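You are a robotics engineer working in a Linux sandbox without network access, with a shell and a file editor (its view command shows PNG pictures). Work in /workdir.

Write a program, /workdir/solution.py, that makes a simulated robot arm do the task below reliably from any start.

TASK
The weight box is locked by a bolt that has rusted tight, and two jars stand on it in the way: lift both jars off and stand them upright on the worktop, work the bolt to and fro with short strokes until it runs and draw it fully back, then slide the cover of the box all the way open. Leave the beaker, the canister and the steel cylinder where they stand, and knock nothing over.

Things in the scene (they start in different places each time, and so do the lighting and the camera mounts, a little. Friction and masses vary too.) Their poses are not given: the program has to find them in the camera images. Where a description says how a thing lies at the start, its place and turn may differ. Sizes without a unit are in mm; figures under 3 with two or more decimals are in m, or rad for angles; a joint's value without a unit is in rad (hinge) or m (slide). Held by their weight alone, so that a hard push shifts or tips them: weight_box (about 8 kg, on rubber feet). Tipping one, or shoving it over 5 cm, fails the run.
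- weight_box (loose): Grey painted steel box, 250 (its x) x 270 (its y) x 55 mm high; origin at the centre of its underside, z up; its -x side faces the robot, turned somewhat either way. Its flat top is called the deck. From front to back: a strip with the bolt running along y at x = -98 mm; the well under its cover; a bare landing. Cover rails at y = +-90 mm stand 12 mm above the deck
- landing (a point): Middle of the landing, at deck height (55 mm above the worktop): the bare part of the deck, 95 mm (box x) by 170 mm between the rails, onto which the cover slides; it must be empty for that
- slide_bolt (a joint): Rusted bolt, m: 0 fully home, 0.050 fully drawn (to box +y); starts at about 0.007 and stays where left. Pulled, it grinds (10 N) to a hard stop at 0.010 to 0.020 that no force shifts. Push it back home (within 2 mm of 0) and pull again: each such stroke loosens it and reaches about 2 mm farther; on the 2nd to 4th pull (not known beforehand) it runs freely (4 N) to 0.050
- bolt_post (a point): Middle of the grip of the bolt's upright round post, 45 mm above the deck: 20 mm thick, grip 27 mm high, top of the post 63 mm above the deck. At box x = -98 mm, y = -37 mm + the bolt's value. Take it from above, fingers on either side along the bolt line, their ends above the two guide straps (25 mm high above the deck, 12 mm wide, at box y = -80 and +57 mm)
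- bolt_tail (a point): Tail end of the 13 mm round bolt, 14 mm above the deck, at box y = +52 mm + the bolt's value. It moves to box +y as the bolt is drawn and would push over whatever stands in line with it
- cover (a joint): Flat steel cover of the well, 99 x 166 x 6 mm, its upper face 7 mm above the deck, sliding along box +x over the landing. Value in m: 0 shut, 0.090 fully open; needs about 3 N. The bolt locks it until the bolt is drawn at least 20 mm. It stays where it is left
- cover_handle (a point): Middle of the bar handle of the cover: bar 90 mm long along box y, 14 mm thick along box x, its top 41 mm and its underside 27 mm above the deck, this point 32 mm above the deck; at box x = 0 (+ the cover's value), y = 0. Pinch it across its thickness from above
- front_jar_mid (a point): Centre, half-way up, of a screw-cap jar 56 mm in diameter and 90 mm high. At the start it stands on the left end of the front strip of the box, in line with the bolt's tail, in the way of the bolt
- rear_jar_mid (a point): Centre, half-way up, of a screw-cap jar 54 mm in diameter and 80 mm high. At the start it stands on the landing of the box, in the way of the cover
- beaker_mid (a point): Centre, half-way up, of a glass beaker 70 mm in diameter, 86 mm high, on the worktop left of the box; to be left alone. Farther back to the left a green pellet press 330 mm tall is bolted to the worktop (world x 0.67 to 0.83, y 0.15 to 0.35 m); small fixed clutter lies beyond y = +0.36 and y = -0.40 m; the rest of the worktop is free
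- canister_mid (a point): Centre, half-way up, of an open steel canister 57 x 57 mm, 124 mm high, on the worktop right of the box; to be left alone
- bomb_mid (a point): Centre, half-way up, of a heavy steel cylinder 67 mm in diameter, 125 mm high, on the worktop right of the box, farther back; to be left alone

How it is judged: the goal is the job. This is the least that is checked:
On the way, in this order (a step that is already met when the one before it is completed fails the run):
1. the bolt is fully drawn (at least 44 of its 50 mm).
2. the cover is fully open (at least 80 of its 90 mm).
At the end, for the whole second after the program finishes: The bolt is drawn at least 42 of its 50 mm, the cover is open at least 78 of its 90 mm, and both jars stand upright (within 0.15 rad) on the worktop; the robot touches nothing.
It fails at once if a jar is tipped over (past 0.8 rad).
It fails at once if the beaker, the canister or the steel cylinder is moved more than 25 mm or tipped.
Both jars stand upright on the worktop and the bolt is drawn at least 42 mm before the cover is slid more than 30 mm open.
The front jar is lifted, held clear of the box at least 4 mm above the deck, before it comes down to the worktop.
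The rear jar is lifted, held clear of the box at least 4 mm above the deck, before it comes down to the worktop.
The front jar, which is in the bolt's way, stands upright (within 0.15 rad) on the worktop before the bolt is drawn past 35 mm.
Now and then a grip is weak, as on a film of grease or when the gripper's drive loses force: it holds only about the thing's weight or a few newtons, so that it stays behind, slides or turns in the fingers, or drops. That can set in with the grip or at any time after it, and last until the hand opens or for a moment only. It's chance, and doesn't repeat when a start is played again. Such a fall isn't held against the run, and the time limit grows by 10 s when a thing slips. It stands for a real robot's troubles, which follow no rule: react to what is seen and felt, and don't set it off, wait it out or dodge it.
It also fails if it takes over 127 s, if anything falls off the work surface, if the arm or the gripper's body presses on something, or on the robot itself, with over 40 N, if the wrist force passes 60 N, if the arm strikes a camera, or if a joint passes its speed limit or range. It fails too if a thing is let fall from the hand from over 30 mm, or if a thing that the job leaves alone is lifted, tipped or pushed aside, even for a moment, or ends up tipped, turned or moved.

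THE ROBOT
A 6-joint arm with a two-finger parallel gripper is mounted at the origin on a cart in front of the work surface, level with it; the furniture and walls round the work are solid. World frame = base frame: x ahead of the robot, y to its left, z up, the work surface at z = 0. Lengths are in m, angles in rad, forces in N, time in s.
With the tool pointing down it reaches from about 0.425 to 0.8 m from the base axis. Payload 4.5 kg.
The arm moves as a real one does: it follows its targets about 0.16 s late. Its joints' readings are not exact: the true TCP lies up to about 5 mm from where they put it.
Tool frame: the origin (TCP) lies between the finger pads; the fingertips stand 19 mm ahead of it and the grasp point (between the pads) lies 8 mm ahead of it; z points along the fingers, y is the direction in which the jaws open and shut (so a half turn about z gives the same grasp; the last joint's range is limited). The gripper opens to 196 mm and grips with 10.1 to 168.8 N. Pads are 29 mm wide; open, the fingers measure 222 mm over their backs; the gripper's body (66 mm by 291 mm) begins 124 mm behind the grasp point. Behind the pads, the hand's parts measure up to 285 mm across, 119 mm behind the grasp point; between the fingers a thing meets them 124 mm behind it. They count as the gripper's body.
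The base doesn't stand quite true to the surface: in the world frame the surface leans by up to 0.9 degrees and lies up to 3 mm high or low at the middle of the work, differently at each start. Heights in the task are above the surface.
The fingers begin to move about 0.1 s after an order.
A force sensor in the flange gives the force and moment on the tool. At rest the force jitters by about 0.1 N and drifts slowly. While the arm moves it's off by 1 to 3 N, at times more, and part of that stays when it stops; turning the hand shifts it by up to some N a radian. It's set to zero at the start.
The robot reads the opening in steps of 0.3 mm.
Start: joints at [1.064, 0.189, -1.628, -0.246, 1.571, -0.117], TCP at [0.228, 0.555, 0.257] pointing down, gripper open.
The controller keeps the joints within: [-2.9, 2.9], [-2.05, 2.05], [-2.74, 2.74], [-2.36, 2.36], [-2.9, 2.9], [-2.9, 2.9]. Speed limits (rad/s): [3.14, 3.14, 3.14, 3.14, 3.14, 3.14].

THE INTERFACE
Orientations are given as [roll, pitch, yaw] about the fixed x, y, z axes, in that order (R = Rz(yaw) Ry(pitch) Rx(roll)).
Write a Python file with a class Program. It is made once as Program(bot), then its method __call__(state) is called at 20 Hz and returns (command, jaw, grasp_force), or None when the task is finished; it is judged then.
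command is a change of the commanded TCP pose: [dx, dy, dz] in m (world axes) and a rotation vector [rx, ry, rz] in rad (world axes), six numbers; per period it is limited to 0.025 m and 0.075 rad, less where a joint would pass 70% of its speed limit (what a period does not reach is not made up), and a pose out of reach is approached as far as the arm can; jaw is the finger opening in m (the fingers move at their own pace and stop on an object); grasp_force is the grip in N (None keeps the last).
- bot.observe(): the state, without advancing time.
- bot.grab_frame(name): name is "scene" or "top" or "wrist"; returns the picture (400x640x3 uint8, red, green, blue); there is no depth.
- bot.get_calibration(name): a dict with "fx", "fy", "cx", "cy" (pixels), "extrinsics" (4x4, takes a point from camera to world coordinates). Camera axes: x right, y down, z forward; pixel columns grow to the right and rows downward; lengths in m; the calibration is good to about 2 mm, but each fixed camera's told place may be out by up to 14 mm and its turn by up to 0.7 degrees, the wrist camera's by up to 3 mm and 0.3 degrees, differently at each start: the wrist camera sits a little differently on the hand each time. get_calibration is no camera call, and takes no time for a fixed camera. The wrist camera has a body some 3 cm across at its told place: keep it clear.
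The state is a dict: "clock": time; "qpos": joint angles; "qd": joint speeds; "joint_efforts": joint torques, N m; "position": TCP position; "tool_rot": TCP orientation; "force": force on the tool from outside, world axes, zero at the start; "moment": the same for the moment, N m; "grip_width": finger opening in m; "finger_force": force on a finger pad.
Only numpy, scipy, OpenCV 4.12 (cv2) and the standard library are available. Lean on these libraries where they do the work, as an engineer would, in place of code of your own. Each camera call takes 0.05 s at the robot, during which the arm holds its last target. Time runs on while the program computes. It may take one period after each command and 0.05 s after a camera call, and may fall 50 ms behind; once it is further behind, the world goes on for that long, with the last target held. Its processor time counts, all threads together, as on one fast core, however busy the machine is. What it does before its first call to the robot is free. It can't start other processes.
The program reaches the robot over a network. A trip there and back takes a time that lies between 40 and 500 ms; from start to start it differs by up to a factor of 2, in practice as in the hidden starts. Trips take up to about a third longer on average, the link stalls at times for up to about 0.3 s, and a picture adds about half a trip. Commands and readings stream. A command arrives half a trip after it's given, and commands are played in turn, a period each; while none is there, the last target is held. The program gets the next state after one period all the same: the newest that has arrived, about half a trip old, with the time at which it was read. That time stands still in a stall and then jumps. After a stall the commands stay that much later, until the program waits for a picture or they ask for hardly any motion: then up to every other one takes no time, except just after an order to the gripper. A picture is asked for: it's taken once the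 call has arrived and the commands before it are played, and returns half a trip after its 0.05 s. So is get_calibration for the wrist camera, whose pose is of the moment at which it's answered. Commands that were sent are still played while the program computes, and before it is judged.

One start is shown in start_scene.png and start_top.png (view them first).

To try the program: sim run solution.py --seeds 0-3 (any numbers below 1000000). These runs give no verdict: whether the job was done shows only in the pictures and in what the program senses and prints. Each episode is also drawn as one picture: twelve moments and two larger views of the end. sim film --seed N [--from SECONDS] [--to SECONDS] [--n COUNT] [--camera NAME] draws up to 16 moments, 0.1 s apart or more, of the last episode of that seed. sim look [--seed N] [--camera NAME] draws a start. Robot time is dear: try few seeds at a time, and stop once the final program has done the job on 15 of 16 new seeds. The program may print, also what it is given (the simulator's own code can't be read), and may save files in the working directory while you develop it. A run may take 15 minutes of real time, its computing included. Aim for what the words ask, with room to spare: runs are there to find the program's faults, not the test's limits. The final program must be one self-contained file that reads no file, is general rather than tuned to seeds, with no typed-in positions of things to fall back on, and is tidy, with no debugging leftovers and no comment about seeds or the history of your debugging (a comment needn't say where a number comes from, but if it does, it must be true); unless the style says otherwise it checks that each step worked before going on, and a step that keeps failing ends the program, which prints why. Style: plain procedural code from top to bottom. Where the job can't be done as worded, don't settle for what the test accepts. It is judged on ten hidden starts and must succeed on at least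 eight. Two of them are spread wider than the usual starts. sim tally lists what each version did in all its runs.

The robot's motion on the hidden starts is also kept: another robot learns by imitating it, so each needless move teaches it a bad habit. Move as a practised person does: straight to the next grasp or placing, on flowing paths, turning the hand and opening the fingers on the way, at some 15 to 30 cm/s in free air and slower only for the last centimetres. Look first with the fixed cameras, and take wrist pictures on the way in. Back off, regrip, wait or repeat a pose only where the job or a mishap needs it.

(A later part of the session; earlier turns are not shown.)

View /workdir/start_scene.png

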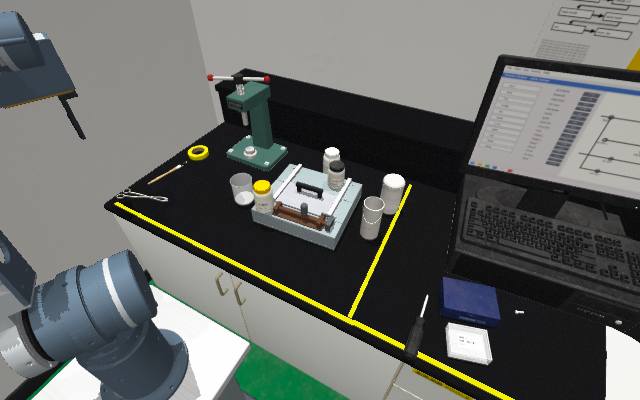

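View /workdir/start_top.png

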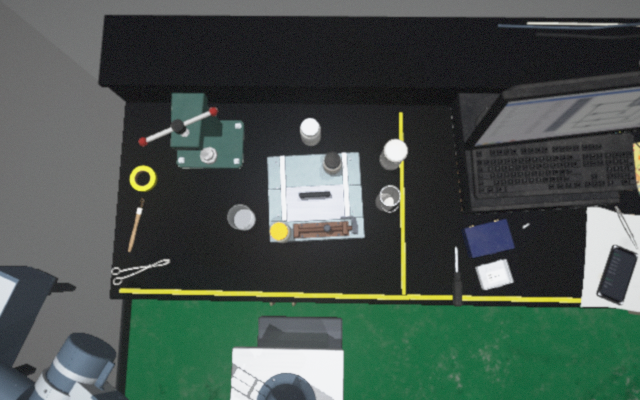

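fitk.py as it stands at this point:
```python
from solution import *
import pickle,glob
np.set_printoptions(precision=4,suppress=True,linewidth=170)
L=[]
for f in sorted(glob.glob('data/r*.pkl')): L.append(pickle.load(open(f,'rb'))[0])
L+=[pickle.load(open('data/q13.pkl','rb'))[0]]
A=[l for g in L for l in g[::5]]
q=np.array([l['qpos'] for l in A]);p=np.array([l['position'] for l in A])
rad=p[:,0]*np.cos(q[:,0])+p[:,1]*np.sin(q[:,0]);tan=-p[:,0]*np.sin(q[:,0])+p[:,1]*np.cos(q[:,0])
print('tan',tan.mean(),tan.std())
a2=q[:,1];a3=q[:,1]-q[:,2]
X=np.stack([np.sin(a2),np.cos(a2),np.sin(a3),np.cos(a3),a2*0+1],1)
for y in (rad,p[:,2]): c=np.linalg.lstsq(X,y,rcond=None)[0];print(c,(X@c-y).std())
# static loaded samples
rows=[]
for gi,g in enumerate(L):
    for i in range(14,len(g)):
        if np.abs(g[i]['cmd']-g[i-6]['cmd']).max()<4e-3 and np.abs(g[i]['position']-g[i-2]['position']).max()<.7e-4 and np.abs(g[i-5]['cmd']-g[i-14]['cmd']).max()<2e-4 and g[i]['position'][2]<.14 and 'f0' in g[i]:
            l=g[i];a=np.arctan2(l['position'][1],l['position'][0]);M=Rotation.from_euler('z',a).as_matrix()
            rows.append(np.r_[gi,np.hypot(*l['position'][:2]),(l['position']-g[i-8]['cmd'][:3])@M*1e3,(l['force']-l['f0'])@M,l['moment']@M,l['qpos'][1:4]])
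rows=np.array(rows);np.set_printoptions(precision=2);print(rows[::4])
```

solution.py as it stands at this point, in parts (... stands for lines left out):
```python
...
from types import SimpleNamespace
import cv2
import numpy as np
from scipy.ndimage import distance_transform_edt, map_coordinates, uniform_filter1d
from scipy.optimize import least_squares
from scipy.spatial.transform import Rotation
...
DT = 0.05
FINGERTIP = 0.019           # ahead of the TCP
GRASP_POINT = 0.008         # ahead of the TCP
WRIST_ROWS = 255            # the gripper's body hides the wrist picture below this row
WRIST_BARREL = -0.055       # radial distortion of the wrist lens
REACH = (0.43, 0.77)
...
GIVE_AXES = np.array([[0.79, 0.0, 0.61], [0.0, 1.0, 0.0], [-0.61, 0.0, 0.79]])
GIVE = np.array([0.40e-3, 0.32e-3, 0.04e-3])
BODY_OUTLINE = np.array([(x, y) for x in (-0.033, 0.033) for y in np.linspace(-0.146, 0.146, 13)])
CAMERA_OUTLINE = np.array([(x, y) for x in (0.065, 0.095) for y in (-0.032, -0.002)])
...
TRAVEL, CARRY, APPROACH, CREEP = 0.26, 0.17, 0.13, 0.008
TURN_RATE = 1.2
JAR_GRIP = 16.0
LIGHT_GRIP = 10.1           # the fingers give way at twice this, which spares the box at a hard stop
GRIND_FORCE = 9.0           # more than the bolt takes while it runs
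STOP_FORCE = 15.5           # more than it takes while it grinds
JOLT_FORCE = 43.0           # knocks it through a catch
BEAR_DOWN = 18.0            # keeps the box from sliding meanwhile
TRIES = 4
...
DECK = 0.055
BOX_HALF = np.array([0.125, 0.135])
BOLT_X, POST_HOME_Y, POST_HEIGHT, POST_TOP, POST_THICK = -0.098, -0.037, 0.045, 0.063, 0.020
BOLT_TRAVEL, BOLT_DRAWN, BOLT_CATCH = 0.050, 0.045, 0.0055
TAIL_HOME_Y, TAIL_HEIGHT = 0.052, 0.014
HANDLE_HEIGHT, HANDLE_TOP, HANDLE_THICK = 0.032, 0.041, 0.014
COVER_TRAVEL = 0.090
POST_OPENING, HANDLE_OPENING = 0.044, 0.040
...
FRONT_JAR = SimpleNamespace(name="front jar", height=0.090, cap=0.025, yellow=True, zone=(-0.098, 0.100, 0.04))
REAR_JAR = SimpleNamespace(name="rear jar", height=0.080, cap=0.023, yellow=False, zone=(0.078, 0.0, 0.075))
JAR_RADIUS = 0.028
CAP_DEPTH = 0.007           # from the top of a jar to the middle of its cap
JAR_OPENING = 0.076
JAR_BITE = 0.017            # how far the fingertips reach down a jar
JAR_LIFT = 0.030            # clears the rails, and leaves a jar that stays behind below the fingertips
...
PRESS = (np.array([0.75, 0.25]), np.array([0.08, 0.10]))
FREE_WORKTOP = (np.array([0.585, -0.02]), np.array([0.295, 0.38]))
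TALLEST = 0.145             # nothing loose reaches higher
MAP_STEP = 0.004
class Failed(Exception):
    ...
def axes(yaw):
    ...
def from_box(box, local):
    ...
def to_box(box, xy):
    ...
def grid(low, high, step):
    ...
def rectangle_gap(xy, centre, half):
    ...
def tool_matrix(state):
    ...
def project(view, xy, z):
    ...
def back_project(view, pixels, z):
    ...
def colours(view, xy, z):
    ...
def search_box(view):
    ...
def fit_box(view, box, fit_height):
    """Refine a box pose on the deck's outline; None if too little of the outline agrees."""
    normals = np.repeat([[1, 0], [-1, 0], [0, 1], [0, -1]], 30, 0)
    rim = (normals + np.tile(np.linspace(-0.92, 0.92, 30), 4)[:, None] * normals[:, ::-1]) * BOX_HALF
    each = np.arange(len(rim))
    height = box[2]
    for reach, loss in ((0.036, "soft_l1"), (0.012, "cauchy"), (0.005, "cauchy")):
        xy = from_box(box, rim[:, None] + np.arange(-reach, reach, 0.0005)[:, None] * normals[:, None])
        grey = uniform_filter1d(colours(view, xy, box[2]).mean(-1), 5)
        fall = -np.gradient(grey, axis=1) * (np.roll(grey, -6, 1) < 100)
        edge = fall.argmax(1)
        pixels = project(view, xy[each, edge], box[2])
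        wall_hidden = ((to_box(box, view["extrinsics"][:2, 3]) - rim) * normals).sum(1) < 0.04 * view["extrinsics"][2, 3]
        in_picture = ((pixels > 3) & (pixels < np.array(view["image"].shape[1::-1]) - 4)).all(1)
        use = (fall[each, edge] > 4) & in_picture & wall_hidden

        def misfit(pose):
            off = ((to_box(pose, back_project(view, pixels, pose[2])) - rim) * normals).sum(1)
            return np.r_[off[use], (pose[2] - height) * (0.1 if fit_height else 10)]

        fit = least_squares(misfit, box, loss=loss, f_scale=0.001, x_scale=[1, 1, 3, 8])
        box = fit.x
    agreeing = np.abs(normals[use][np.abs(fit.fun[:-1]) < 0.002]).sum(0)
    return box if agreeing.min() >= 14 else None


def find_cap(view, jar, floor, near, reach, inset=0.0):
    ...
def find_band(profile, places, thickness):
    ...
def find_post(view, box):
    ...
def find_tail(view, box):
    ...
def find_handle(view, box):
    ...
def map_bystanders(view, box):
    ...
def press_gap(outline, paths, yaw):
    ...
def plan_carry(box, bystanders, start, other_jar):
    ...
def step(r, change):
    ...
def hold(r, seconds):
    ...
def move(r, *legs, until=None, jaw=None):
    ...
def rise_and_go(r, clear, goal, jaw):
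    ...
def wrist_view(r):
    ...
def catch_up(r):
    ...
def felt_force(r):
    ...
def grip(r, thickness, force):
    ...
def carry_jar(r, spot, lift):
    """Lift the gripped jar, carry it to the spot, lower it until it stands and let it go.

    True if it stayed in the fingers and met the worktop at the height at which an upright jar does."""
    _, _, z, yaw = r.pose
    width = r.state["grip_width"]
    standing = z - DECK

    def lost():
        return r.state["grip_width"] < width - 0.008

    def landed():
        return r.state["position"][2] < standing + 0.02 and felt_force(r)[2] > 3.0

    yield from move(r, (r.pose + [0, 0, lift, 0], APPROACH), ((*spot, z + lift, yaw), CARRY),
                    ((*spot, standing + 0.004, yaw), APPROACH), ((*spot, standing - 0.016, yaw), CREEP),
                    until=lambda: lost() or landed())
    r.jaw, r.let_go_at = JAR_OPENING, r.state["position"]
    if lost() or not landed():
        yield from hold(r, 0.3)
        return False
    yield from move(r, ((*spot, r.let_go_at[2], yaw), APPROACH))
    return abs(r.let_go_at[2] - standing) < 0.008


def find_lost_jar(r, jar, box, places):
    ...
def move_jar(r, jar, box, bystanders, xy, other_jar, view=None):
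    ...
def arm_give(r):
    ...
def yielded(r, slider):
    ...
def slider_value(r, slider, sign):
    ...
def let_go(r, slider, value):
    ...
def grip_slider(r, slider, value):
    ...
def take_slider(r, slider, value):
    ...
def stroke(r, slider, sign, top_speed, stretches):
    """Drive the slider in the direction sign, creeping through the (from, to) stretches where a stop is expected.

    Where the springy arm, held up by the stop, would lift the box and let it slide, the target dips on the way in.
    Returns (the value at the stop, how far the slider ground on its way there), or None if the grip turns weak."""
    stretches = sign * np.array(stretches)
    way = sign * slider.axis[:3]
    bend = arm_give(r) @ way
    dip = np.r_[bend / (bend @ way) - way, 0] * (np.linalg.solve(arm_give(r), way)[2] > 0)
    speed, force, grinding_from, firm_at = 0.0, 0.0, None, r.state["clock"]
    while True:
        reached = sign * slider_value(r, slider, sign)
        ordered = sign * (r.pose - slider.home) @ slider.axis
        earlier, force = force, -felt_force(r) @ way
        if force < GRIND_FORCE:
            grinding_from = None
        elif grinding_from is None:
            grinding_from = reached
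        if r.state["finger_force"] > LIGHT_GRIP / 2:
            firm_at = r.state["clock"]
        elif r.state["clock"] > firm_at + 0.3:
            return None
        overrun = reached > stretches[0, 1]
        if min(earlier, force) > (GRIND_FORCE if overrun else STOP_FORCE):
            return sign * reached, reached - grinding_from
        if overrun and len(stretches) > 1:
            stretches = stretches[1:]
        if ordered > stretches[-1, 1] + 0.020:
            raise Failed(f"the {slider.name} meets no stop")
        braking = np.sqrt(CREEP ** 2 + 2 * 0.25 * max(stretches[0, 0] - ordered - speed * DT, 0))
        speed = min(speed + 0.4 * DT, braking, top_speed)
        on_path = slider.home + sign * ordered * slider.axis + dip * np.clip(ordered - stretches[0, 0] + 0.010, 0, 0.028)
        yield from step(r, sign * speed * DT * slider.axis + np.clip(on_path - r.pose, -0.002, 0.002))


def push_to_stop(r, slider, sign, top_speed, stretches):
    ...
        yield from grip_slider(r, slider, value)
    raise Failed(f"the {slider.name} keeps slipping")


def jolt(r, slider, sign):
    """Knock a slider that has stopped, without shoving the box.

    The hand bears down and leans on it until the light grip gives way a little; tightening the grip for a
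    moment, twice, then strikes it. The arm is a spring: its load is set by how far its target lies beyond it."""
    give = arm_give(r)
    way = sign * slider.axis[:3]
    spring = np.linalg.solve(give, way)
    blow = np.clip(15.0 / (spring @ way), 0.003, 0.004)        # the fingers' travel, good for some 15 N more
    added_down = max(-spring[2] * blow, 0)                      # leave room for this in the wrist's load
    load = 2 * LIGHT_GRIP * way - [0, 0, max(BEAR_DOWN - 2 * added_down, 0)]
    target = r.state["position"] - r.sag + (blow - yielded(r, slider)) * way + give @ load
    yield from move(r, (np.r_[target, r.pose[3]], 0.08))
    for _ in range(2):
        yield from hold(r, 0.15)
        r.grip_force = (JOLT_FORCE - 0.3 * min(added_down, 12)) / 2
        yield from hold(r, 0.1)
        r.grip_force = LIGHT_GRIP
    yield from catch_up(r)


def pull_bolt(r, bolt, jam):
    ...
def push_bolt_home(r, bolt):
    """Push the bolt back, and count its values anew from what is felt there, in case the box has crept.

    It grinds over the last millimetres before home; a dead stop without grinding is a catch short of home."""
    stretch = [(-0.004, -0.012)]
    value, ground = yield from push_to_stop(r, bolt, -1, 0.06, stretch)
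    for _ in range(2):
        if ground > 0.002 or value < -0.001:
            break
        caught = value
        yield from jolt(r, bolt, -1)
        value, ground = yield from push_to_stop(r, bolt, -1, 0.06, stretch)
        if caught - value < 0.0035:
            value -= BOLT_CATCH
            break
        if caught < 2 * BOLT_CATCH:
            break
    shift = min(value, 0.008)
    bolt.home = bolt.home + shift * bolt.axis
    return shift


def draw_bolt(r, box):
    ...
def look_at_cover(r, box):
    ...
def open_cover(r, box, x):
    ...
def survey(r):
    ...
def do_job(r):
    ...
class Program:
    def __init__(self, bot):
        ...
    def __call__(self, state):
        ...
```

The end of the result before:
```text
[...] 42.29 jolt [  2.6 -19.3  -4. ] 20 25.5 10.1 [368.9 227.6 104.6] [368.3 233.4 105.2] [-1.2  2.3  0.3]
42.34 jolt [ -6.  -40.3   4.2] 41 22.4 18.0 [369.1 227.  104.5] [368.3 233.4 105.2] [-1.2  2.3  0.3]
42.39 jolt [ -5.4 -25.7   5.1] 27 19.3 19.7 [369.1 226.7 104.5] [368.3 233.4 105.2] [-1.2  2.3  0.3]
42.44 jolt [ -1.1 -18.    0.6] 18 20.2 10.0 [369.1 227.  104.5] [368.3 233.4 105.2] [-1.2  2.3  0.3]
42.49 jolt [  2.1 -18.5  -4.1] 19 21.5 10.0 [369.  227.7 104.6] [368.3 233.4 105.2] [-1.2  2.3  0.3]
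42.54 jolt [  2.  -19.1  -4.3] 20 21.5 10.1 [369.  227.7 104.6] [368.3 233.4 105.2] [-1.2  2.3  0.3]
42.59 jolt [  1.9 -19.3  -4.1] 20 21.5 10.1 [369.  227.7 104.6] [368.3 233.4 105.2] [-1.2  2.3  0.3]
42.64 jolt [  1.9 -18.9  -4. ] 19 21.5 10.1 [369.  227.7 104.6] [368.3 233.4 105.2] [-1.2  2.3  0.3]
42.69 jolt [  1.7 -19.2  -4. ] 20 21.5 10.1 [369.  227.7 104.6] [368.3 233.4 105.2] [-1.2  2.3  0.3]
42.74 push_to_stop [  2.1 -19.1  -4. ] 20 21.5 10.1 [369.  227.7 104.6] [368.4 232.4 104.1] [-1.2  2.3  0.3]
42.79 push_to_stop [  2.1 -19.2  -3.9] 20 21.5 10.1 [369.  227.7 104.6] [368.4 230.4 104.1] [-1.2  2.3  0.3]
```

```bash
cd /workdir && python3 - <<'E'
s=open('solution.py').read()
def rep(a,b):
    global s
    assert s.count(a)==1,a
    s=s.replace(a,b)
rep('''    added_down = max(-spring[2] * blow, 0)                      # leave room for this in the wrist's load
    load = 2 * LIGHT_GRIP * way - [0, 0, max(BEAR_DOWN - 2 * added_down, 0)]
''','''    across = (spring - (spring @ way) * way) * blow             # leave room for this in the wrist's load
    added_down = max(-across[2], 0)
    load = 2 * LIGHT_GRIP * way - np.r_[np.clip(0.6 * across[:2], -7, 7), max(BEAR_DOWN - 2 * added_down, -5)]
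''')
open('solution.py','w').write(s)
E
(cat solution.py; echo TOUCH=0; cat dbg_tail.py) > dbg.py; sim run dbg.py --seeds 11-14 | tee o.txt
```

```text
seed 11: ran (41.32 s, 0.17 s of it while the program computed)
  peaks (forces smoothed over 0.04 s; joint_speed as a share of its limit): {'wrist_N': 53.2, 'joint_speed': 0.4}
  printed:
    0.0 fit_box [ 0.5117 -0.0451  0.055  -0.5531]
    0.0 find_cap (array([0.4838, 0.0995]), 0.96)
    0.0 find_cap (array([ 0.5911, -0.0801]), 0.74)
    3.7 fit_box [ 0.5224 -0.0461  0.052  -0.5644]
    3.7 plan_carry (array([0.4162, 0.1388]), 0.0, 0.03, 0.089)
    3.7 find_cap (array([0.4932, 0.0988]), 0.97)
    5.1 grip (True, 0.0476)
    8.1 carry_jar (True, 0.0896)
    8.1 plan_carry (array([ 0.6913, -0.132 ]), 0.0, 0.03, 0.103)
    10.5 find_cap (array([ 0.6033, -0.079 ]), 0.88)
    11.9 grip (True, 0.046)
    14.9 carry_jar (True, 0.0806)
    17.4 fit_box [ 0.5223 -0.0428  0.0487 -0.5583]
    17.4 find_band [-0.03    0.3574]
    18.8 grip (True, 0.0196)
    20.6 push_to_stop (1, array([0.0193, 0.0006]))
    22.1 jolt (1, array([  5., -20.,   1.]))
    23.3 push_to_stop (-1, array([0.0015, 0.0048]))
    24.8 push_to_stop (1, array([0.0186, 0.0032]))
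    26.2 jolt (1, array([  6., -20.,   1.]))
    27.6 push_to_stop (-1, array([-0.    ,  0.0045]))
    29.1 push_to_stop (1, array([0.0206, 0.0031]))
    30.6 jolt (1, array([ 16.,  -4., -14.]))
    32.1 push_to_stop (1, array([0.0503, 0.0002]))
    35.1 fit_box [ 0.526  -0.0459  0.0465 -0.5572]
    35.1 find_band [-0.0005  1.2963]
    35.1 find_tail 0.049
    36.5 grip (True, 0.014)
    38.0 push_to_stop (1, array([0.0894, 0.0001]))
    done: both jars are on the worktop, the bolt is drawn and the cover is open
    {None: 4, 'wrist_view': 4, 'grip': 6, 'carry_jar': 24, 'draw_bolt': 4, 'push_to_stop': 32, 'jolt': 58, 'let_go': 28}
    data/r22292914.pkl
seed 12: ran (39.3 s, 0.19 s of it while the program computed)
  peaks (forces smoothed over 0.04 s; joint_speed as a share of its limit): {'wrist_N': 41.42, 'joint_speed': 0.38}
  printed:
    0.0 fit_box [ 0.5919 -0.009   0.055  -0.1362]
    0.0 find_cap (array([0.5074, 0.1054]), 0.96)
    0.0 find_cap (array([ 0.6662, -0.0316]), 0.86)
    3.8 fit_box [ 0.5888 -0.019   0.0576 -0.1325]
    3.8 plan_carry (array([0.4139, 0.1251]), 0.0, 0.03, 0.095)
    3.8 find_cap (array([0.5029, 0.0951]), 0.96)
    5.1 grip (True, 0.0476)
    8.2 carry_jar (True, 0.0945)
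    8.2 plan_carry (array([ 0.4032, -0.1813]), 0.0, 0.078, 0.295)
    10.7 find_cap (array([ 0.6632, -0.0393]), 0.89)
    12.1 grip (True, 0.046)
    17.0 carry_jar (True, 0.0847)
    19.0 fit_box [ 0.5896 -0.0152  0.0564 -0.1294]
    19.0 find_band [-0.031   0.3619]
    20.4 grip (True, 0.0193)
    22.3 push_to_stop (1, array([0.018 , 0.0012]))
    23.7 jolt (1, array([ -1., -20.,  16.]))
    25.2 push_to_stop (-1, array([-0.0015,  0.0046]))
    26.9 push_to_stop (1, array([0.0207, 0.0034]))
    28.4 jolt (1, array([ 6., -6., 10.]))
    30.0 push_to_stop (1, array([0.0519, 0.0002]))
    33.0 fit_box [ 0.5866 -0.015   0.0537 -0.1366]
    33.0 find_band [0.0005 1.3836]
    33.0 find_tail 0.0495
    34.4 grip (True, 0.014)
    36.0 push_to_stop (1, array([0.091 , 0.0001]))
    done: both jars are on the worktop, the bolt is drawn and the cover is open
    {None: 3, 'wrist_view': 3, 'grip': 3, 'carry_jar': 22, 'draw_bolt': 3, 'push_to_stop': 27, 'jolt': 45, 'let_go': 29}
    data/r22289671.pkl
seed 13: ran (40.4 s, 0.2 s of it while the program computed)
  peaks (forces smoothed over 0.04 s; joint_speed as a share of its limit): {'wrist_N': 42.69, 'joint_speed': 0.38}
  printed:
    0.0 fit_box [ 0.5285 -0.1426  0.055  -0.4707]
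    0.0 find_cap (array([ 0.4875, -0.002 ]), 0.95)
    0.0 find_cap (array([ 0.63 , -0.135]), 0.72)
    4.2 fit_box [ 0.5122 -0.1539  0.0588 -0.4722]
    4.2 plan_carry (array([0.4114, 0.1267]), 0.0, 0.03, 0.152)
    4.2 find_cap (array([ 0.4704, -0.0133]), 0.96)
    5.7 grip (True, 0.0476)
    8.9 carry_jar (True, 0.0981)
    8.9 plan_carry (array([ 0.7037, -0.1964]), 0.0, 0.03, 0.103)
    11.6 find_cap (array([ 0.6157, -0.1434]), 0.86)
    13.0 grip (True, 0.0457)
    16.3 carry_jar (True, 0.0856)
    18.9 fit_box [ 0.5124 -0.1504  0.0551 -0.4702]
    18.9 find_band [-0.031   0.2876]
    20.4 grip (True, 0.0196)
    22.7 push_to_stop (1, array([0.0211, 0.0007]))
    24.2 jolt (1, array([ -3., -20.,  18.]))
    25.5 push_to_stop (-1, array([0.0011, 0.0048]))
    27.3 push_to_stop (1, array([0.0209, 0.0033]))
    28.8 jolt (1, array([ 8., -6.,  7.]))
    30.8 push_to_stop (1, array([0.0504, 0.0002]))
    33.9 fit_box [ 0.514  -0.1493  0.055  -0.472 ]
    33.9 find_band [0.002  0.8599]
    33.9 find_tail 0.0495
    35.4 grip (True, 0.014)
    37.0 push_to_stop (1, array([ 0.0884, -0.0001]))
    done: both jars are on the worktop, the bolt is drawn and the cover is open
    {None: 5, 'wrist_view': 5, 'grip': 7, 'carry_jar': 24, 'draw_bolt': 12, 'push_to_stop': 27, 'jolt': 37, 'let_go': 24}
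    data/r22287698.pkl
seed 14: ran (54.27 s, 0.25 s of it while the program computed)
  peaks (forces smoothed over 0.04 s; joint_speed as a share of its limit): {'wrist_N': 37.07, 'joint_speed': 0.37}
  printed:
    0.0 fit_box [ 0.5235 -0.0323  0.055   0.0542]
    0.0 find_cap (array([0.4212, 0.0662]), 0.96)
    0.0 find_cap (array([ 0.6004, -0.0281]), 0.77)
    4.1 fit_box [ 0.5232 -0.0467  0.0549  0.04  ]
    4.1 plan_carry (array([0.5723, 0.1533]), -0.35, 0.03, 0.18)
    4.1 find_cap (array([0.4193, 0.0513]), 0.95)
    5.7 grip (True, 0.0476)
    6.7 carry_jar (False, 0.1602)
    front jar: slipped
    8.2 find_cap (array([0.4168, 0.0467]), 0.86)
    8.2 find_cap (array([0.4118, 0.0507]), 0.74)
    8.2 find_lost_jar (array([0.4168, 0.0467]), True)
    8.2 plan_carry (array([0.3568, 0.2467]), 0.0, 0.03, 0.209)
    8.2 find_cap (array([0.4168, 0.0467]), 0.86)
    9.9 grip (True, 0.0476)
    13.8 carry_jar (True, 0.0914)
    13.8 plan_carry (array([ 0.7202, -0.1436]), 0.0, 0.03, 0.156)
    16.8 find_cap (array([ 0.5982, -0.0426]), 0.89)
    18.3 grip (True, 0.046)
    21.6 carry_jar (True, 0.0838)
    24.3 fit_box [ 0.5221 -0.043   0.0536  0.044 ]
    24.3 find_band [-0.031   0.3394]
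    25.8 grip (True, 0.0196)
    27.3 push_to_stop (1, array([0.0137, 0.0033]))
    28.9 jolt (1, array([ -2., -19.,  12.]))
    30.1 push_to_stop (-1, array([0.0012, 0.004 ]))
    32.0 push_to_stop (1, array([0.0168, 0.0033]))
    33.5 jolt (1, array([ -2., -20.,  12.]))
    34.8 push_to_stop (-1, array([0.0021, 0.0049]))
    36.6 push_to_stop (1, array([0.0189, 0.0032]))
    38.2 jolt (1, array([ -2., -20.,  12.]))
    39.4 push_to_stop (-1, array([0.0026, 0.0043]))
    41.3 push_to_stop (1, array([0.021 , 0.0032]))
    42.9 jolt (1, array([-3., -6., 13.]))
    44.6 push_to_stop (1, array([0.0529, 0.0002]))
    47.7 fit_box [ 0.5222 -0.0383  0.0504  0.0162]
    47.7 find_band [0.0015 0.6742]
    47.7 find_tail 0.0495
    49.2 grip (True, 0.014)
    50.8 push_to_stop (1, array([0.0893, 0.0001]))
    done: both jars are on the worktop, the bolt is drawn and the cover is open
    {None: 3, 'wrist_view': 3, 'grip': 2, 'carry_jar': 23, 'find_lost_jar': 3, 'draw_bolt': 17, 'push_to_stop': 26, 'jolt': 43, 'let_go': 26}
    data/r22319017.pkl
seed 11 drawn, picture: /workdir/pics/film_58_11.png
seed 12 drawn, picture: /workdir/pics/film_58_12.png
seed 13 drawn, picture: /workdir/pics/film_58_13.png
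seed 14 drawn, picture: /workdir/pics/film_58_14.png
4 run
```

```bash
cd /workdir && cat > lg3.py <<'E'
import pickle,sys,numpy as np
from scipy.spatial.transform import Rotation as R
np.set_printoptions(precision=1,suppress=True,linewidth=200)
LOG,_,_,box=pickle.load(open(sys.argv[1],'rb'));t0,t1=map(float,sys.argv[2:4])
M=R.from_euler('z',box[3]).as_matrix()
for i,l in enumerate(LOG):
    if t0<l['clock']<t1: print(round(l['clock'],2),l['tag'],l['force']@M,round(np.linalg.norm(l['force'])),round(l['grip_width']*1000,1),round(l['finger_force'],1),(l['position']@M*1000),l['cmd'][:3]@M*1000)
E
python3 lg3.py data/r22292914.pkl 24.5 26.3; echo; python3 lg3.py data/r22319017.pkl 5.4 7.2
```

View /workdir/pics/film_58_14.png

```text
24.55 push_to_stop [-10.7  -9.6  12.2] 19 19.6 10.1 [367.9 223.  104.2] [367.7 228.1 103.7]
24.6 push_to_stop [-10.8 -11.4  13. ] 20 19.6 10.1 [367.9 223.3 104.2] [367.7 228.5 103.7]
24.65 push_to_stop [-12.4 -13.4  14.9] 24 19.6 10.1 [367.9 223.4 104.2] [367.7 228.9 103.7]
24.7 push_to_stop [-13.9 -15.1  16.5] 26 19.6 10.1 [367.9 223.5 104.1] [367.7 229.3 103.7]
24.75 jolt [-14.7 -16.9  18. ] 29 19.6 10.1 [368.  223.5 104.1] [367.7 229.4 103.7]
24.8 jolt [-14.5 -17.7  17.7] 29 19.6 10.1 [368.  223.6 104. ] [367.6 229.8 103.8]
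24.85 jolt [-15.3 -19.4  18.3] 31 19.6 10.1 [368.1 223.7 103.9] [367.4 230.4 103.8]
24.9 jolt [-14.8 -19.5  18.1] 30 19.9 10.1 [368.1 223.8 103.9] [367.2 231.2 103.9]
24.95 jolt [-14.9 -19.7  18.3] 31 20.5 10.1 [368.2 224.2 103.9] [367. 232. 104.]
25.0 jolt [-15.4 -19.5  18.6] 31 21.5 10.1 [368.2 224.5 103.9] [366.9 232.7 104.1]
25.05 jolt [-15.1 -19.3  18.2] 30 22.1 10.1 [368.1 224.9 103.9] [366.8 233.  104.1]
25.1 jolt [-14.7 -19.3  18. ] 30 22.7 10.1 [368.1 225.2 103.9] [366.8 233.1 104.1]
25.15 jolt [-13.7 -19.4  17.4] 29 23.3 10.1 [368.1 225.5 103.9] [366.8 233.1 104.1]
25.2 jolt [-12.5 -19.6  16.1] 28 23.9 10.1 [368.1 225.8 103.9] [366.8 233.1 104.1]
25.25 jolt [-10.5 -19.8  14.2] 26 24.9 10.1 [368.1 226.2 103.9] [366.8 233.1 104.1]
25.3 jolt [ -8.8 -19.8  11.8] 25 25.8 10.1 [368.  226.7 104. ] [366.8 233.1 104.1]
25.35 jolt [ -6.9 -20.    9.9] 23 26.7 10.1 [367.9 227.2 104. ] [366.8 233.1 104.1]
25.4 jolt [ -5.2 -19.9   7.9] 22 27.4 10.1 [367.9 227.6 104. ] [366.8 233.1 104.1]
25.45 jolt [ -4.4 -19.5   7. ] 21 28.0 10.1 [367.9 227.9 104. ] [366.8 233.1 104.1]
25.5 jolt [ -4.  -19.7   6.6] 21 28.3 10.1 [367.9 228.1 104. ] [366.8 233.1 104.1]
25.55 jolt [-14.5 -41.   19.6] 48 25.8 20.1 [368.  227.4 104. ] [366.8 233.1 104.1]
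25.6 jolt [-25.8 -39.   34.8] 58 21.5 20.0 [368.3 225.4 103.6] [366.8 233.1 104.1]
25.65 jolt [  2.1 -17.    4.3] 18 23.0 9.8 [368.3 225.8 103.7] [366.8 233.1 104.1]
25.7 jolt [  4.2 -17.6  -1.1] 18 24.9 9.9 [368.2 227.1 103.9] [366.8 233.1 104.1]
25.75 jolt [  3.2 -19.9   1.3] 20 22.4 10.8 [368.2 227.1 103.9] [366.8 233.1 104.1]
25.8 jolt [ -7.3 -41.4  13.2] 44 19.6 20.2 [368.4 226.5 103.8] [366.8 233.1 104.1]
25.85 jolt [ -6.8 -27.2   9.7] 30 19.3 19.7 [368.4 226.2 103.7] [366.8 233.1 104.1]
25.9 jolt [ -1.1 -18.1   4.1] 19 20.5 10.0 [368.3 226.5 103.8] [366.8 233.1 104.1]
25.95 jolt [  3.7 -18.3   0.5] 19 21.8 10.0 [368.2 227.2 103.9] [366.8 233.1 104.1]
26.0 jolt [  3.5 -19.2   0.5] 20 21.8 10.1 [368.2 227.2 103.9] [366.8 233.1 104.1]
26.05 jolt [  3.7 -19.2   0.7] 20 21.8 10.1 [368.2 227.2 103.9] [366.8 233.1 104.1]
26.1 jolt [  3.6 -19.1   0.6] 19 21.8 10.1 [368.2 227.2 103.9] [366.8 233.1 104.1]
26.15 jolt [  3.8 -18.9   0.4] 19 21.8 10.1 [368.2 227.2 103.9] [366.8 233.1 104.1]
26.2 push_to_stop [  3.6 -19.1   0.6] 19 21.8 10.1 [368.2 227.2 103.9] [367.7 232.1 103.7]
26.25 push_to_stop [  3.3 -19.    0.5] 19 21.8 10.1 [368.2 227.2 103.9] [367.7 230.1 103.7]

5.45 grip [-0.8  0.1 -0.3] 1 75.9 0.0 [421.7  33.1 149.5] [421.2  32.8 146.9]
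5.5 grip [-0.3  0.5 -0.1] 1 74.3 0.0 [421.7  33.1 148.7] [421.2  32.8 146.9]
5.55 grip [ 0.2  0.3 -0.1] 0 66.9 0.0 [421.7  33.1 148.3] [421.2  32.8 146.9]
5.6 grip [ 0.2  0.3 -0.1] 0 57.2 0.0 [421.7  33.1 148.1] [421.2  32.8 146.9]
5.65 carry_jar [-1.4 -4.  -0.2] 4 47.6 17.6 [421.7  33.1 148. ] [421.2  32.8 147.1]
5.7 carry_jar [-0.3  0.3  1.2] 1 47.6 16.0 [421.8  33.1 148. ] [421.2  32.8 147.8]
5.75 carry_jar [-0.6  0.5  2. ] 2 47.6 16.0 [421.8  33.1 148. ] [421.2  32.8 149.5]
5.8 carry_jar [-0.5  0.3  2.6] 3 47.6 16.0 [421.8  33.1 147.9] [421.2  32.8 152.5]
5.85 carry_jar [-0.1  0.8  0.8] 1 47.9 10.1 [421.7  33.1 147.9] [421.2  32.8 156.8]
5.9 carry_jar [0.1 0.8 0.3] 1 47.9 7.0 [421.6  33.1 147.7] [421.4  32.9 161.9]
5.95 carry_jar [0.1 0.5 0.9] 1 47.9 6.7 [421.6  33.1 147.7] [422.2  33.4 167.1]
6.0 carry_jar [-0.1  0.6  0.7] 1 47.9 6.6 [421.5  33.1 147.6] [424.3  34.6 171.4]
6.05 carry_jar [0.2 0.6 0.5] 1 47.9 6.6 [421.5  33.1 147.6] [427.8  36.8 174.4]
6.1 carry_jar [0.5 0.7 0.6] 1 47.9 6.6 [421.5  33.1 147.6] [433.   39.9 176.1]
6.15 carry_jar [0.6 0.7 0. ] 1 47.9 6.6 [421.3  33.1 147.5] [439.3  43.7 176.8]
6.2 carry_jar [ 0.6  1.2 -1.8] 2 47.9 6.6 [420.8  33.2 147.6] [446.2  47.9 176.9]
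6.25 carry_jar [ 0.4  1.1 -2.4] 3 47.9 6.6 [420.4  33.2 149. ] [453.4  52.3 176.9]
6.3 carry_jar [-0.8  0.6 -2.5] 3 47.9 6.6 [420.5  33.2 151.7] [460.5  56.6 176.9]
6.35 carry_jar [-1.9  1.  -1.4] 3 47.3 6.4 [420.8  33.2 155.6] [467.7  60.9 176.9]
6.4 carry_jar [-0.2  0.2 -0.3] 0 30.8 0.0 [421.6  33.2 160.2] [467.7  60.9 176.9]
6.45 carry_jar [-0.5  1.   0. ] 1 11.5 0.0 [422.9  33.7 164.7] [467.7  60.9 176.9]
6.5 carry_jar [-0.3 -0.1 -1.3] 1 4.0 0.0 [424.9  34.8 168.7] [467.7  60.9 176.9]
6.55 carry_jar [-1.1  0.3  1.2] 2 1.6 0.0 [428.3  36.8 172.4] [467.7  60.9 176.9]
6.6 carry_jar [-2.1 -0.4  1.2] 2 0.6 0.0 [433.   39.4 175.1] [467.7  60.9 176.9]
6.65 carry_jar [-0.   0.5  0.9] 1 0.3 0.0 [438.4  42.6 176.6] [467.7  60.9 176.9]
6.7 find_lost_jar [-0.4  1.3  1.3] 2 0.3 0.0 [444.4  46.3 177.4] [467.7  60.9 177.1]
6.75 find_lost_jar [-0.7  1.7 -0.3] 2 0.3 0.0 [450.7  50.3 177.6] [467.4  60.9 178. ]
6.8 find_lost_jar [ 2.   1.1 -1.6] 3 0.3 0.0 [457.   54.2 177.8] [466.   60.7 179.9]
6.85 find_lost_jar [ 1.2  1.9 -1.2] 3 2.2 0.0 [461.7  57.  177.8] [462.7  60.4 183.1]
6.9 find_lost_jar [ 0.3  1.5 -0.7] 2 9.3 0.0 [464.4  58.8 177.7] [456.9  59.7 187.3]
6.95 find_lost_jar [-0.2  1.2 -0.7] 1 19.3 0.0 [465.9  59.8 177.6] [448.6  58.8 192.2]
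7.0 find_lost_jar [-0.6  1.1  0. ] 1 29.9 0.0 [466.7  60.4 177.5] [438.3  57.6 197.4]
7.05 find_lost_jar [-0.7  0.5 -0.3] 1 40.7 0.0 [467.1  60.7 177.5] [427.   56.4 202.4]
7.1 find_lost_jar [-0.5  0.7 -0.2] 1 51.9 0.0 [467.4  60.9 177.5] [415.4  55.1 207.4]
7.15 find_lost_jar [-0.6  0.3 -0.5] 1 62.8 0.0 [467.6  61.  177.7] [404.1  53.8 212.3]
```

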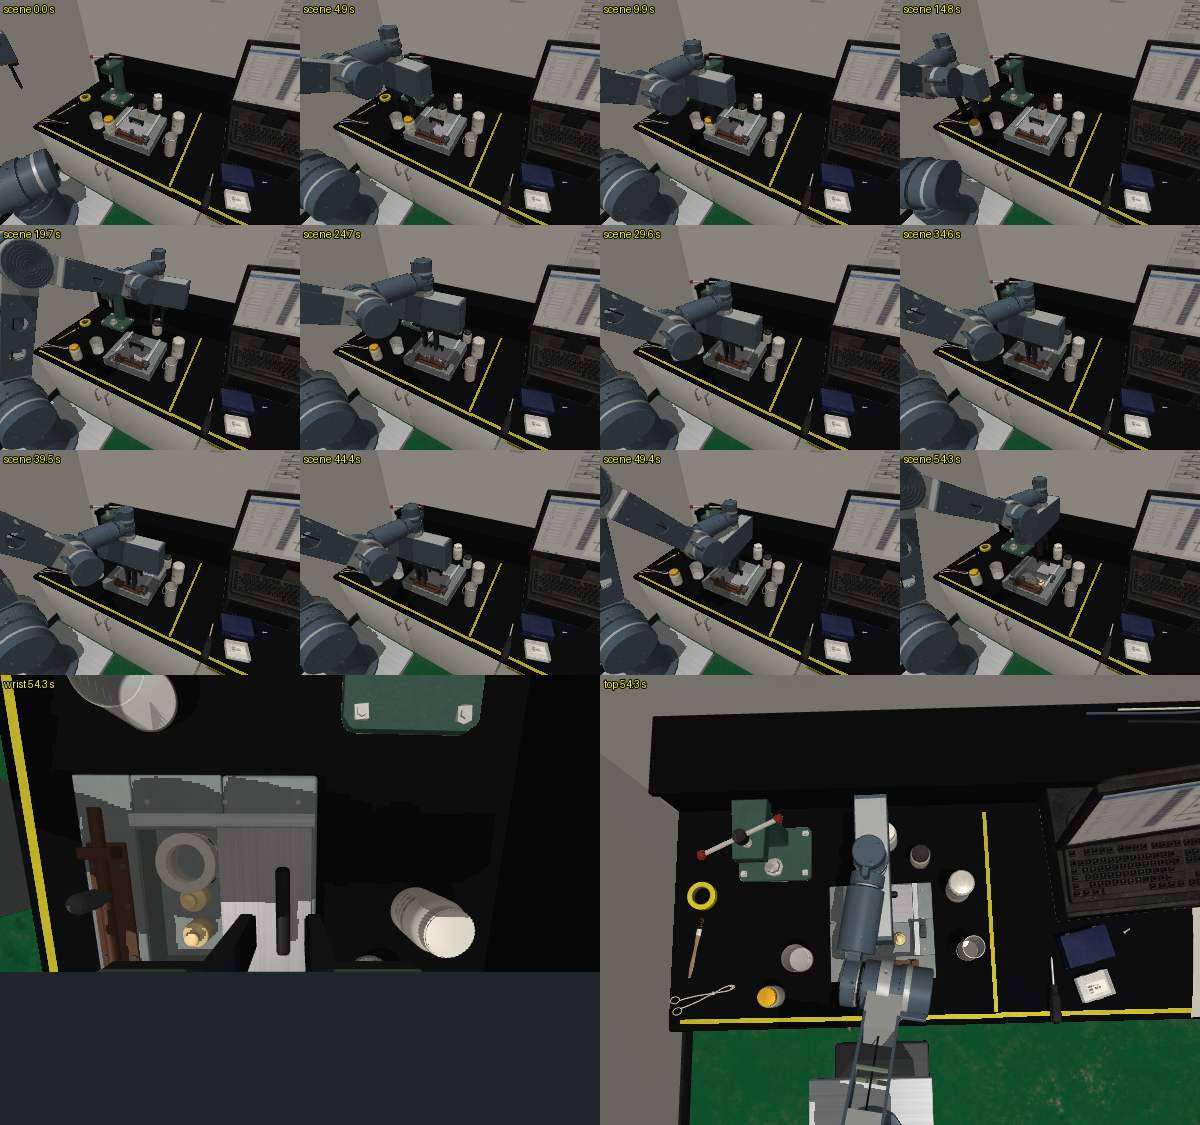

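```bash
cd /workdir && python3 - <<'E'
import pickle,glob,os,numpy as np
for f in sorted(glob.glob('data/r*.pkl'),key=os.path.getmtime)[-40:]:
    try: L=pickle.load(open(f,'rb'))[0]
    except Exception: continue
    ff=[round(l['finger_force'],1) for l in L if l['tag']=='carry_jar' and l['jaw']==0]
    if ff: print(f,len(ff),sorted(ff)[:4])
E
python3 - <<'E'
s=open('/workdir/solution.py').read()
def rep(a,b):
    global s
    assert s.count(a)==1,a
    s=s.replace(a,b)
rep('''    for _ in range(2):
        yield from hold(r, 0.15)
        r.grip_force = (JOLT_FORCE - 0.3 * min(added_down, 12)) / 2
        yield from hold(r, 0.1)
''','''    for tap in (0.1, 0.1) if added_down < 12 else (0.05, 0.05, 0.05):      # a stiff arm needs short taps
        yield from hold(r, 0.15)
        r.grip_force = (JOLT_FORCE - 0.3 * min(added_down, 12)) / 2
        yield from hold(r, tap)
''')
rep('''    The hand bears down and leans on it until the light grip gives way a little; tightening the grip for a
    moment, twice, then strikes it. The arm is a spring: its load is set by how far its target lies beyond it."""''',
'''    The hand bears down and leans on it until the light grip gives way a little; each brief tightening of the
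    grip then strikes it. The arm is a spring: its load is set by how far its target lies beyond it."""''')
rep('''    _, _, z, yaw = r.pose
    width = r.state["grip_width"]
    standing = z - DECK
''','''    x, y, z, yaw = r.pose
    width = r.state["grip_width"]
    standing = z - DECK

    def weak_at_lift():
        return r.state["finger_force"] < 0.6 * JAR_GRIP and np.linalg.norm(r.pose[:2] - (x, y)) < 0.03
''')
rep('''                    until=lambda: lost() or landed())
    r.jaw, r.let_go_at = JAR_OPENING, r.state["position"]
    if lost() or not landed():
''','''                    until=lambda: weak_at_lift() or lost() or landed())
    stands = landed() and not lost()
    if weak_at_lift():
        # Back to its place, but no lower than where fingers that have lost it still clear its cap.
        yield from move(r, ((x, y, r.pose[2], yaw), CARRY), ((x, y, min(r.pose[2], z + JAR_BITE + 0.005), yaw), APPROACH))
        yield from hold(r, 0.15)
    r.jaw, r.let_go_at = JAR_OPENING, r.state["position"]
    if not stands:
''')
open('/workdir/solution.py','w').write(s)
E
cat > inj.py <<'E'

_cj=carry_jar;N={'c':0,'t':0}
def carry_jar(r,spot,lift):
    N['c']+=1;N['t']=0
    return (yield from _cj(r,spot,lift))
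_call=Program.__call__
def _c(s,st):
    N['t']+=1
    if G.get('tag')=='carry_jar' and N['c'] in (1,3) and N['t']>(5 if N['c']==1 else 10): st=dict(st,finger_force=6.0)
    return _call(s,st)
Program.__call__=_c
E
(cat solution.py; echo TOUCH=0; cat dbg_tail.py inj.py) > dbg.py; sim run dbg.py --seeds 11 | tee o.txt
```

```text
data/r20062375.pkl 125 [10.0, 10.0, 10.0, 10.0]
data/r20068575.pkl 119 [12.7, 15.0, 15.0, 15.0]
data/r21087023.pkl 143 [15.0, 15.0, 15.0, 15.0]
data/r21087967.pkl 126 [15.0, 15.0, 15.0, 15.0]
data/r21089760.pkl 131 [14.9, 14.9, 14.9, 14.9]
data/r21093255.pkl 128 [14.9, 14.9, 14.9, 14.9]
data/r21509610.pkl 129 [15.6, 15.6, 15.6, 15.6]
data/r21510607.pkl 134 [16.0, 16.0, 16.0, 16.0]
data/r21519016.pkl 160 [16.0, 16.0, 16.0, 16.0]
data/r21530460.pkl 143 [15.9, 15.9, 15.9, 15.9]
data/r21913489.pkl 173 [0.0, 0.0, 0.0, 0.0]
data/r21915139.pkl 143 [0.0, 0.0, 0.0, 0.0]
data/r22129593.pkl 134 [0.0, 0.0, 0.0, 0.0]
data/r22158002.pkl 173 [0.0, 0.0, 0.0, 0.0]
data/r22287698.pkl 114 [16.0, 16.0, 16.0, 16.0]
data/r22289671.pkl 145 [16.0, 16.0, 16.0, 16.0]
data/r22292914.pkl 103 [16.0, 16.0, 16.0, 16.0]
data/r22319017.pkl 144 [6.4, 6.6, 6.6, 6.6]
seed 11: ran (50.03 s, 0.17 s of it while the program computed)
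  peaks (forces smoothed over 0.04 s; joint_speed as a share of its limit): {'wrist_N': 43.92, 'joint_speed': 0.4}
  printed:
    0.0 fit_box [ 0.5117 -0.0451  0.055  -0.5531]
    0.0 find_cap (array([0.4838, 0.0995]), 0.96)
    0.0 find_cap (array([ 0.5911, -0.0801]), 0.74)
    3.6 fit_box [ 0.5224 -0.0461  0.0519 -0.5642]
    3.6 plan_carry (array([0.4162, 0.1388]), 0.0, 0.03, 0.089)
    3.6 find_cap (array([0.4932, 0.0988]), 0.97)
    5.1 grip (True, 0.0476)
    6.3 carry_jar (False, 0.1592)
    front jar: slipped
    7.7 find_cap (array([0.4921, 0.1032]), 0.96)
    7.7 find_cap (array([0.4901, 0.1072]), 0.62)
    7.7 find_lost_jar (array([0.4921, 0.1032]), True)
    7.7 plan_carry (array([0.4321, 0.1632]), 0.0, 0.03, 0.085)
    7.7 find_cap (array([0.4921, 0.1032]), 0.96)
    9.2 grip (True, 0.0476)
    12.2 carry_jar (True, 0.0896)
    12.2 plan_carry (array([ 0.6914, -0.1319]), 0.0, 0.03, 0.103)
    14.7 find_cap (array([ 0.6034, -0.0789]), 0.88)
    16.1 grip (True, 0.046)
    17.7 carry_jar (False, 0.1602)
    rear jar: slipped
    19.0 find_cap (array([ 0.6001, -0.0804]), 0.86)
    19.0 find_cap (array([ 0.5501, -0.1294]), 0.48)
    19.0 find_lost_jar (array([ 0.6001, -0.0804]), True)
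    19.0 plan_carry (array([ 0.6801, -0.1504]), 0.0, 0.03, 0.106)
    19.0 find_cap (array([ 0.6001, -0.0804]), 0.86)
    20.6 grip (True, 0.046)
    23.6 carry_jar (True, 0.0806)
    26.0 fit_box [ 0.5224 -0.0428  0.0488 -0.5583]
    26.0 find_band [-0.03    0.3574]
    27.4 grip (True, 0.0196)
    29.2 push_to_stop (1, array([0.0193, 0.0006]))
    30.7 jolt (1, array([  7., -20.,  -2.]))
    32.0 push_to_stop (-1, array([0.0014, 0.005 ]))
    33.5 push_to_stop (1, array([0.0187, 0.0032]))
    35.0 jolt (1, array([  6., -20.,  -0.]))
    36.4 push_to_stop (-1, array([0.    , 0.0045]))
    37.9 push_to_stop (1, array([0.0207, 0.0032]))
    39.4 jolt (1, array([ 13.,  -4., -12.]))
    40.9 push_to_stop (1, array([0.0503, 0.0002]))
    43.9 fit_box [ 0.5258 -0.0459  0.0466 -0.5583]
    43.9 find_band [0.     1.2752]
    43.9 find_tail 0.049
    45.2 grip (True, 0.014)
    46.7 push_to_stop (1, array([0.089 , 0.0001]))
    done: both jars are on the worktop, the bolt is drawn and the cover is open
    {None: 4, 'wrist_view': 5, 'grip': 5, 'carry_jar': 25, 'find_lost_jar': 4, 'draw_bolt': 4, 'push_to_stop': 33, 'jolt': 47, 'let_go': 29}
    data/r22486385.pkl
seed 11 drawn, picture: /workdir/pics/film_59_11.png
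1 run
```

```bash
cd /workdir && python3 - <<'E'
import pickle,glob,os,numpy as np
np.set_printoptions(precision=4,suppress=True,linewidth=200)
for f in ['data/r22319017.pkl','data/r22289671.pkl','data/r22158002.pkl']:
    L,P,_,_=pickle.load(open(f,'rb'))
    for a,b in zip(L,L[1:]):
        if a['tag']=='wrist_view' and b['tag']!='wrist_view' or (a['tag']=='wrist_view' and b['clock']-a['clock']>.12):
            print(round(b['clock'],1),a['cmd'][:3],round(np.linalg.norm(a['cmd'][:2]),3),b['position']-a['cmd'][:3],np.array(b['qpos']).round(2))
    print()
E
awk 'length>120{print FILENAME": "FNR": "length}' solution.py; python3 -m pyflakes solution.py 2>&1 | head
```

```text
4.2 [0.4217 0.0562 0.2099] 0.425 [0.0001 0.0005 0.0007] [-0.03 -0.25 -2.21 -0.39  1.57 -0.09]
5.0 [0.4193 0.0513 0.1469] 0.422 [0.0014 0.0014 0.0364] [-0.04 -0.21 -2.28 -0.5   1.57  0.19]
8.3 [0.3723 0.0669 0.2248] 0.378 [0.0001 0.0004 0.0006] [-0.01 -0.42 -2.26 -0.27  1.57  0.3 ]
9.3 [0.4168 0.0467 0.1469] 0.419 [-0.0077  0.004   0.0383] [-0.05 -0.26 -2.3  -0.48  1.57 -0.02]
16.8 [ 0.5803 -0.0443  0.2047] 0.582 [0.     0.0006 0.0009] [-0.2   0.19 -1.81 -0.42  1.57 -0.24]
17.6 [ 0.5982 -0.0426  0.1369] 0.6 [-0.0044 -0.0007  0.0394] [-0.19  0.26 -1.82 -0.51  1.57 -0.23]
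24.3 [ 0.4265 -0.0806  0.1847] 0.434 [0.0004 0.0003 0.0009] [-0.35 -0.19 -2.25 -0.5   1.57 -0.39]
25.2 [ 0.4255 -0.0782  0.1086] 0.433 [ 0.0004 -0.0006  0.0374] [-0.35 -0.11 -2.35 -0.67  1.57 -0.39]
47.8 [ 0.5221 -0.0429  0.1584] 0.524 [0.0002 0.0003 0.0009] [-0.22  0.11 -2.07 -0.61  1.57 -1.83]
48.6 [ 0.5247 -0.0382  0.0904] 0.526 [ 0.     -0.0007  0.0369] [-0.21  0.18 -2.12 -0.73  1.57 -1.8 ]

3.8 [0.506  0.0955 0.2098] 0.515 [0.0001 0.0006 0.0008] [ 0.05  0.01 -1.99 -0.43  1.57  0.19]
4.5 [0.5029 0.0951 0.1496] 0.512 [0.001  0.0004 0.0272] [ 0.05  0.05 -2.07 -0.55  1.57  0.18]
10.7 [ 0.6434 -0.0387  0.2074] 0.645 [-0.      0.0007  0.001 ] [-0.17  0.34 -1.59 -0.36  1.57 -0.04]
11.5 [ 0.6632 -0.0393  0.1396] 0.664 [-0.0015 -0.0001  0.0273] [-0.17  0.43 -1.6  -0.46  1.57 -0.03]
19.1 [ 0.4877 -0.0358  0.1874] 0.489 [0.0001 0.0001 0.0008] [-0.22 -0.03 -2.11 -0.51  1.57 -0.08]
19.9 [ 0.4884 -0.0333  0.1114] 0.49 [0.0004 0.0001 0.0252] [-0.21  0.07 -2.21 -0.71  1.57 -0.08]
33.1 [ 0.5896 -0.0152  0.1612] 0.59 [0.0001 0.0004 0.001 ] [-0.14  0.26 -1.86 -0.56  1.57 -1.59]
33.9 [ 0.5881 -0.0152  0.0937] 0.588 [0.0004 0.0003 0.025 ] [-0.14  0.33 -1.94 -0.7   1.57 -1.58]

4.0 [ 0.4354 -0.0137  0.2098] 0.436 [0.     0.0003 0.0004] [-0.19 -0.22 -2.19 -0.4   1.57 -0.3 ]
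4.8 [ 0.4283 -0.0069  0.1461] 0.428 [ 0.0016 -0.0014  0.0284] [-0.18 -0.18 -2.29 -0.54  1.57 -0.29]
8.0 [ 0.3926 -0.0012  0.224 ] 0.393 [0.0001 0.0002 0.0003] [-0.18 -0.37 -2.24 -0.29  1.57 -0.29]
8.9 [ 0.4282 -0.0046  0.1461] 0.428 [-0.003  -0.0002  0.028 ] [-0.18 -0.19 -2.3  -0.54  1.57 -0.29]
15.4 [ 0.5894 -0.038   0.204 ] 0.591 [-0.      0.0002  0.0008] [-0.18  0.21 -1.78 -0.42  1.57 -0.29]
16.2 [ 0.6082 -0.0348  0.1361] 0.609 [-0.002  -0.0008  0.0278] [-0.17  0.3  -1.8  -0.54  1.57 -0.29]
19.7 [ 0.6012 -0.0782  0.2239] 0.606 [ 0.0001 -0.0001  0.0002] [-0.25  0.23 -1.69 -0.35  1.57 -0.36]
20.6 [ 0.6139 -0.0577  0.1361] 0.617 [-0.0012 -0.0016  0.0287] [-0.21  0.32 -1.77 -0.52  1.57 -0.32]
26.2 [ 0.6846 -0.1633  0.2241] 0.704 [ 0.0114  0.0008 -0.0062] [-0.33  0.51 -1.3  -0.25  1.57 -0.44]
28.6 [ 0.4437 -0.1331  0.1839] 0.463 [0.0002 0.0001 0.0004] [-0.44 -0.1  -2.19 -0.52  1.57 -0.55]
29.5 [ 0.4431 -0.1323  0.11  ] 0.462 [ 0.0002 -0.0005  0.0261] [-0.44 -0.   -2.29 -0.72  1.57 -0.56]
78.7 [ 0.5368 -0.0893  0.1598] 0.544 [ 0.     -0.      0.0006] [-0.29  0.16 -2.01 -0.6   1.57 -1.98]
79.5 [ 0.5377 -0.0901  0.093 ] 0.545 [0.0003 0.0006 0.0257] [-0.29  0.24 -2.08 -0.74  1.57 -1.95]

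solution.py: 159: 121
solution.py: 389: 122
solution.py: 519: 121
```

```bash
cd /workdir && python3 - <<'E'
s=open('solution.py').read()
def rep(a,b):
    global s
    assert s.count(a)==1,a
    s=s.replace(a,b)
rep('''        wall_hidden = ((to_box(box, view["extrinsics"][:2, 3]) - rim) * normals).sum(1) < 0.04 * view["extrinsics"][2, 3]
''','''        wall_hidden = ((to_box(box, camera[:2]) - rim) * normals).sum(1) < 0.04 * camera[2]
''')
rep('''    height = box[2]
''','''    camera, height = view["extrinsics"][:3, 3], box[2]
''')
rep('''        yield from move(r, ((x, y, r.pose[2], yaw), CARRY), ((x, y, min(r.pose[2], z + JAR_BITE + 0.005), yaw), APPROACH))
''','''        low = min(r.pose[2], z + JAR_BITE + 0.005)
        yield from move(r, ((x, y, r.pose[2], yaw), CARRY), ((x, y, low, yaw), APPROACH))
''')
rep('''        on_path = slider.home + sign * ordered * slider.axis + dip * np.clip(ordered - stretches[0, 0] + 0.010, 0, 0.028)
''','''        dipped = np.clip(ordered - stretches[0, 0] + 0.010, 0, 0.028)
        on_path = slider.home + sign * ordered * slider.axis + dipped * dip
''')
open('solution.py','w').write(s)
import re
for n in set(re.findall(r'\b[A-Z][A-Z_]{2,}\b',s))|set(re.findall(r'def (\w+)',s)):
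    if len(re.findall(r'\b'+n+r'\b',s))<2: print('once',n)
E
sim run solution.py --seeds 100-103
```

```text
once BORDER_REPLICATE
once MORPH_OPEN
once __init__
once INTER_LINEAR
once MORPH_TOPHAT
once __call__
seed 100: ran (39.77 s, 0.07 s of it while the program computed)
  peaks (forces smoothed over 0.04 s; joint_speed as a share of its limit): {'wrist_N': 37.75, 'joint_speed': 0.36}
  printed:
    done: both jars are on the worktop, the bolt is drawn and the cover is open
seed 101: ran (46.24 s, 0.12 s of it while the program computed)
  peaks (forces smoothed over 0.04 s; joint_speed as a share of its limit): {'wrist_N': 39.51, 'joint_speed': 0.4}
  printed:
    done: both jars are on the worktop, the bolt is drawn and the cover is open
seed 102: ran (42.78 s, 0.16 s of it while the program computed)
  peaks (forces smoothed over 0.04 s; joint_speed as a share of its limit): {'wrist_N': 39.75, 'joint_speed': 0.37}
  printed:
    done: both jars are on the worktop, the bolt is drawn and the cover is open
seed 103: ran (48.99 s, 0.17 s of it while the program computed)
  peaks (forces smoothed over 0.04 s; joint_speed as a share of its limit): {'wrist_N': 37.05, 'joint_speed': 0.37}
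  printed:
    done: both jars are on the worktop, the bolt is drawn and the cover is open
seed 100 drawn, picture: /workdir/pics/film_63_100.png
seed 101 drawn, picture: /workdir/pics/film_63_101.png
seed 102 drawn, picture: /workdir/pics/film_63_102.png
seed 103 drawn, picture: /workdir/pics/film_63_103.png
4 run
```

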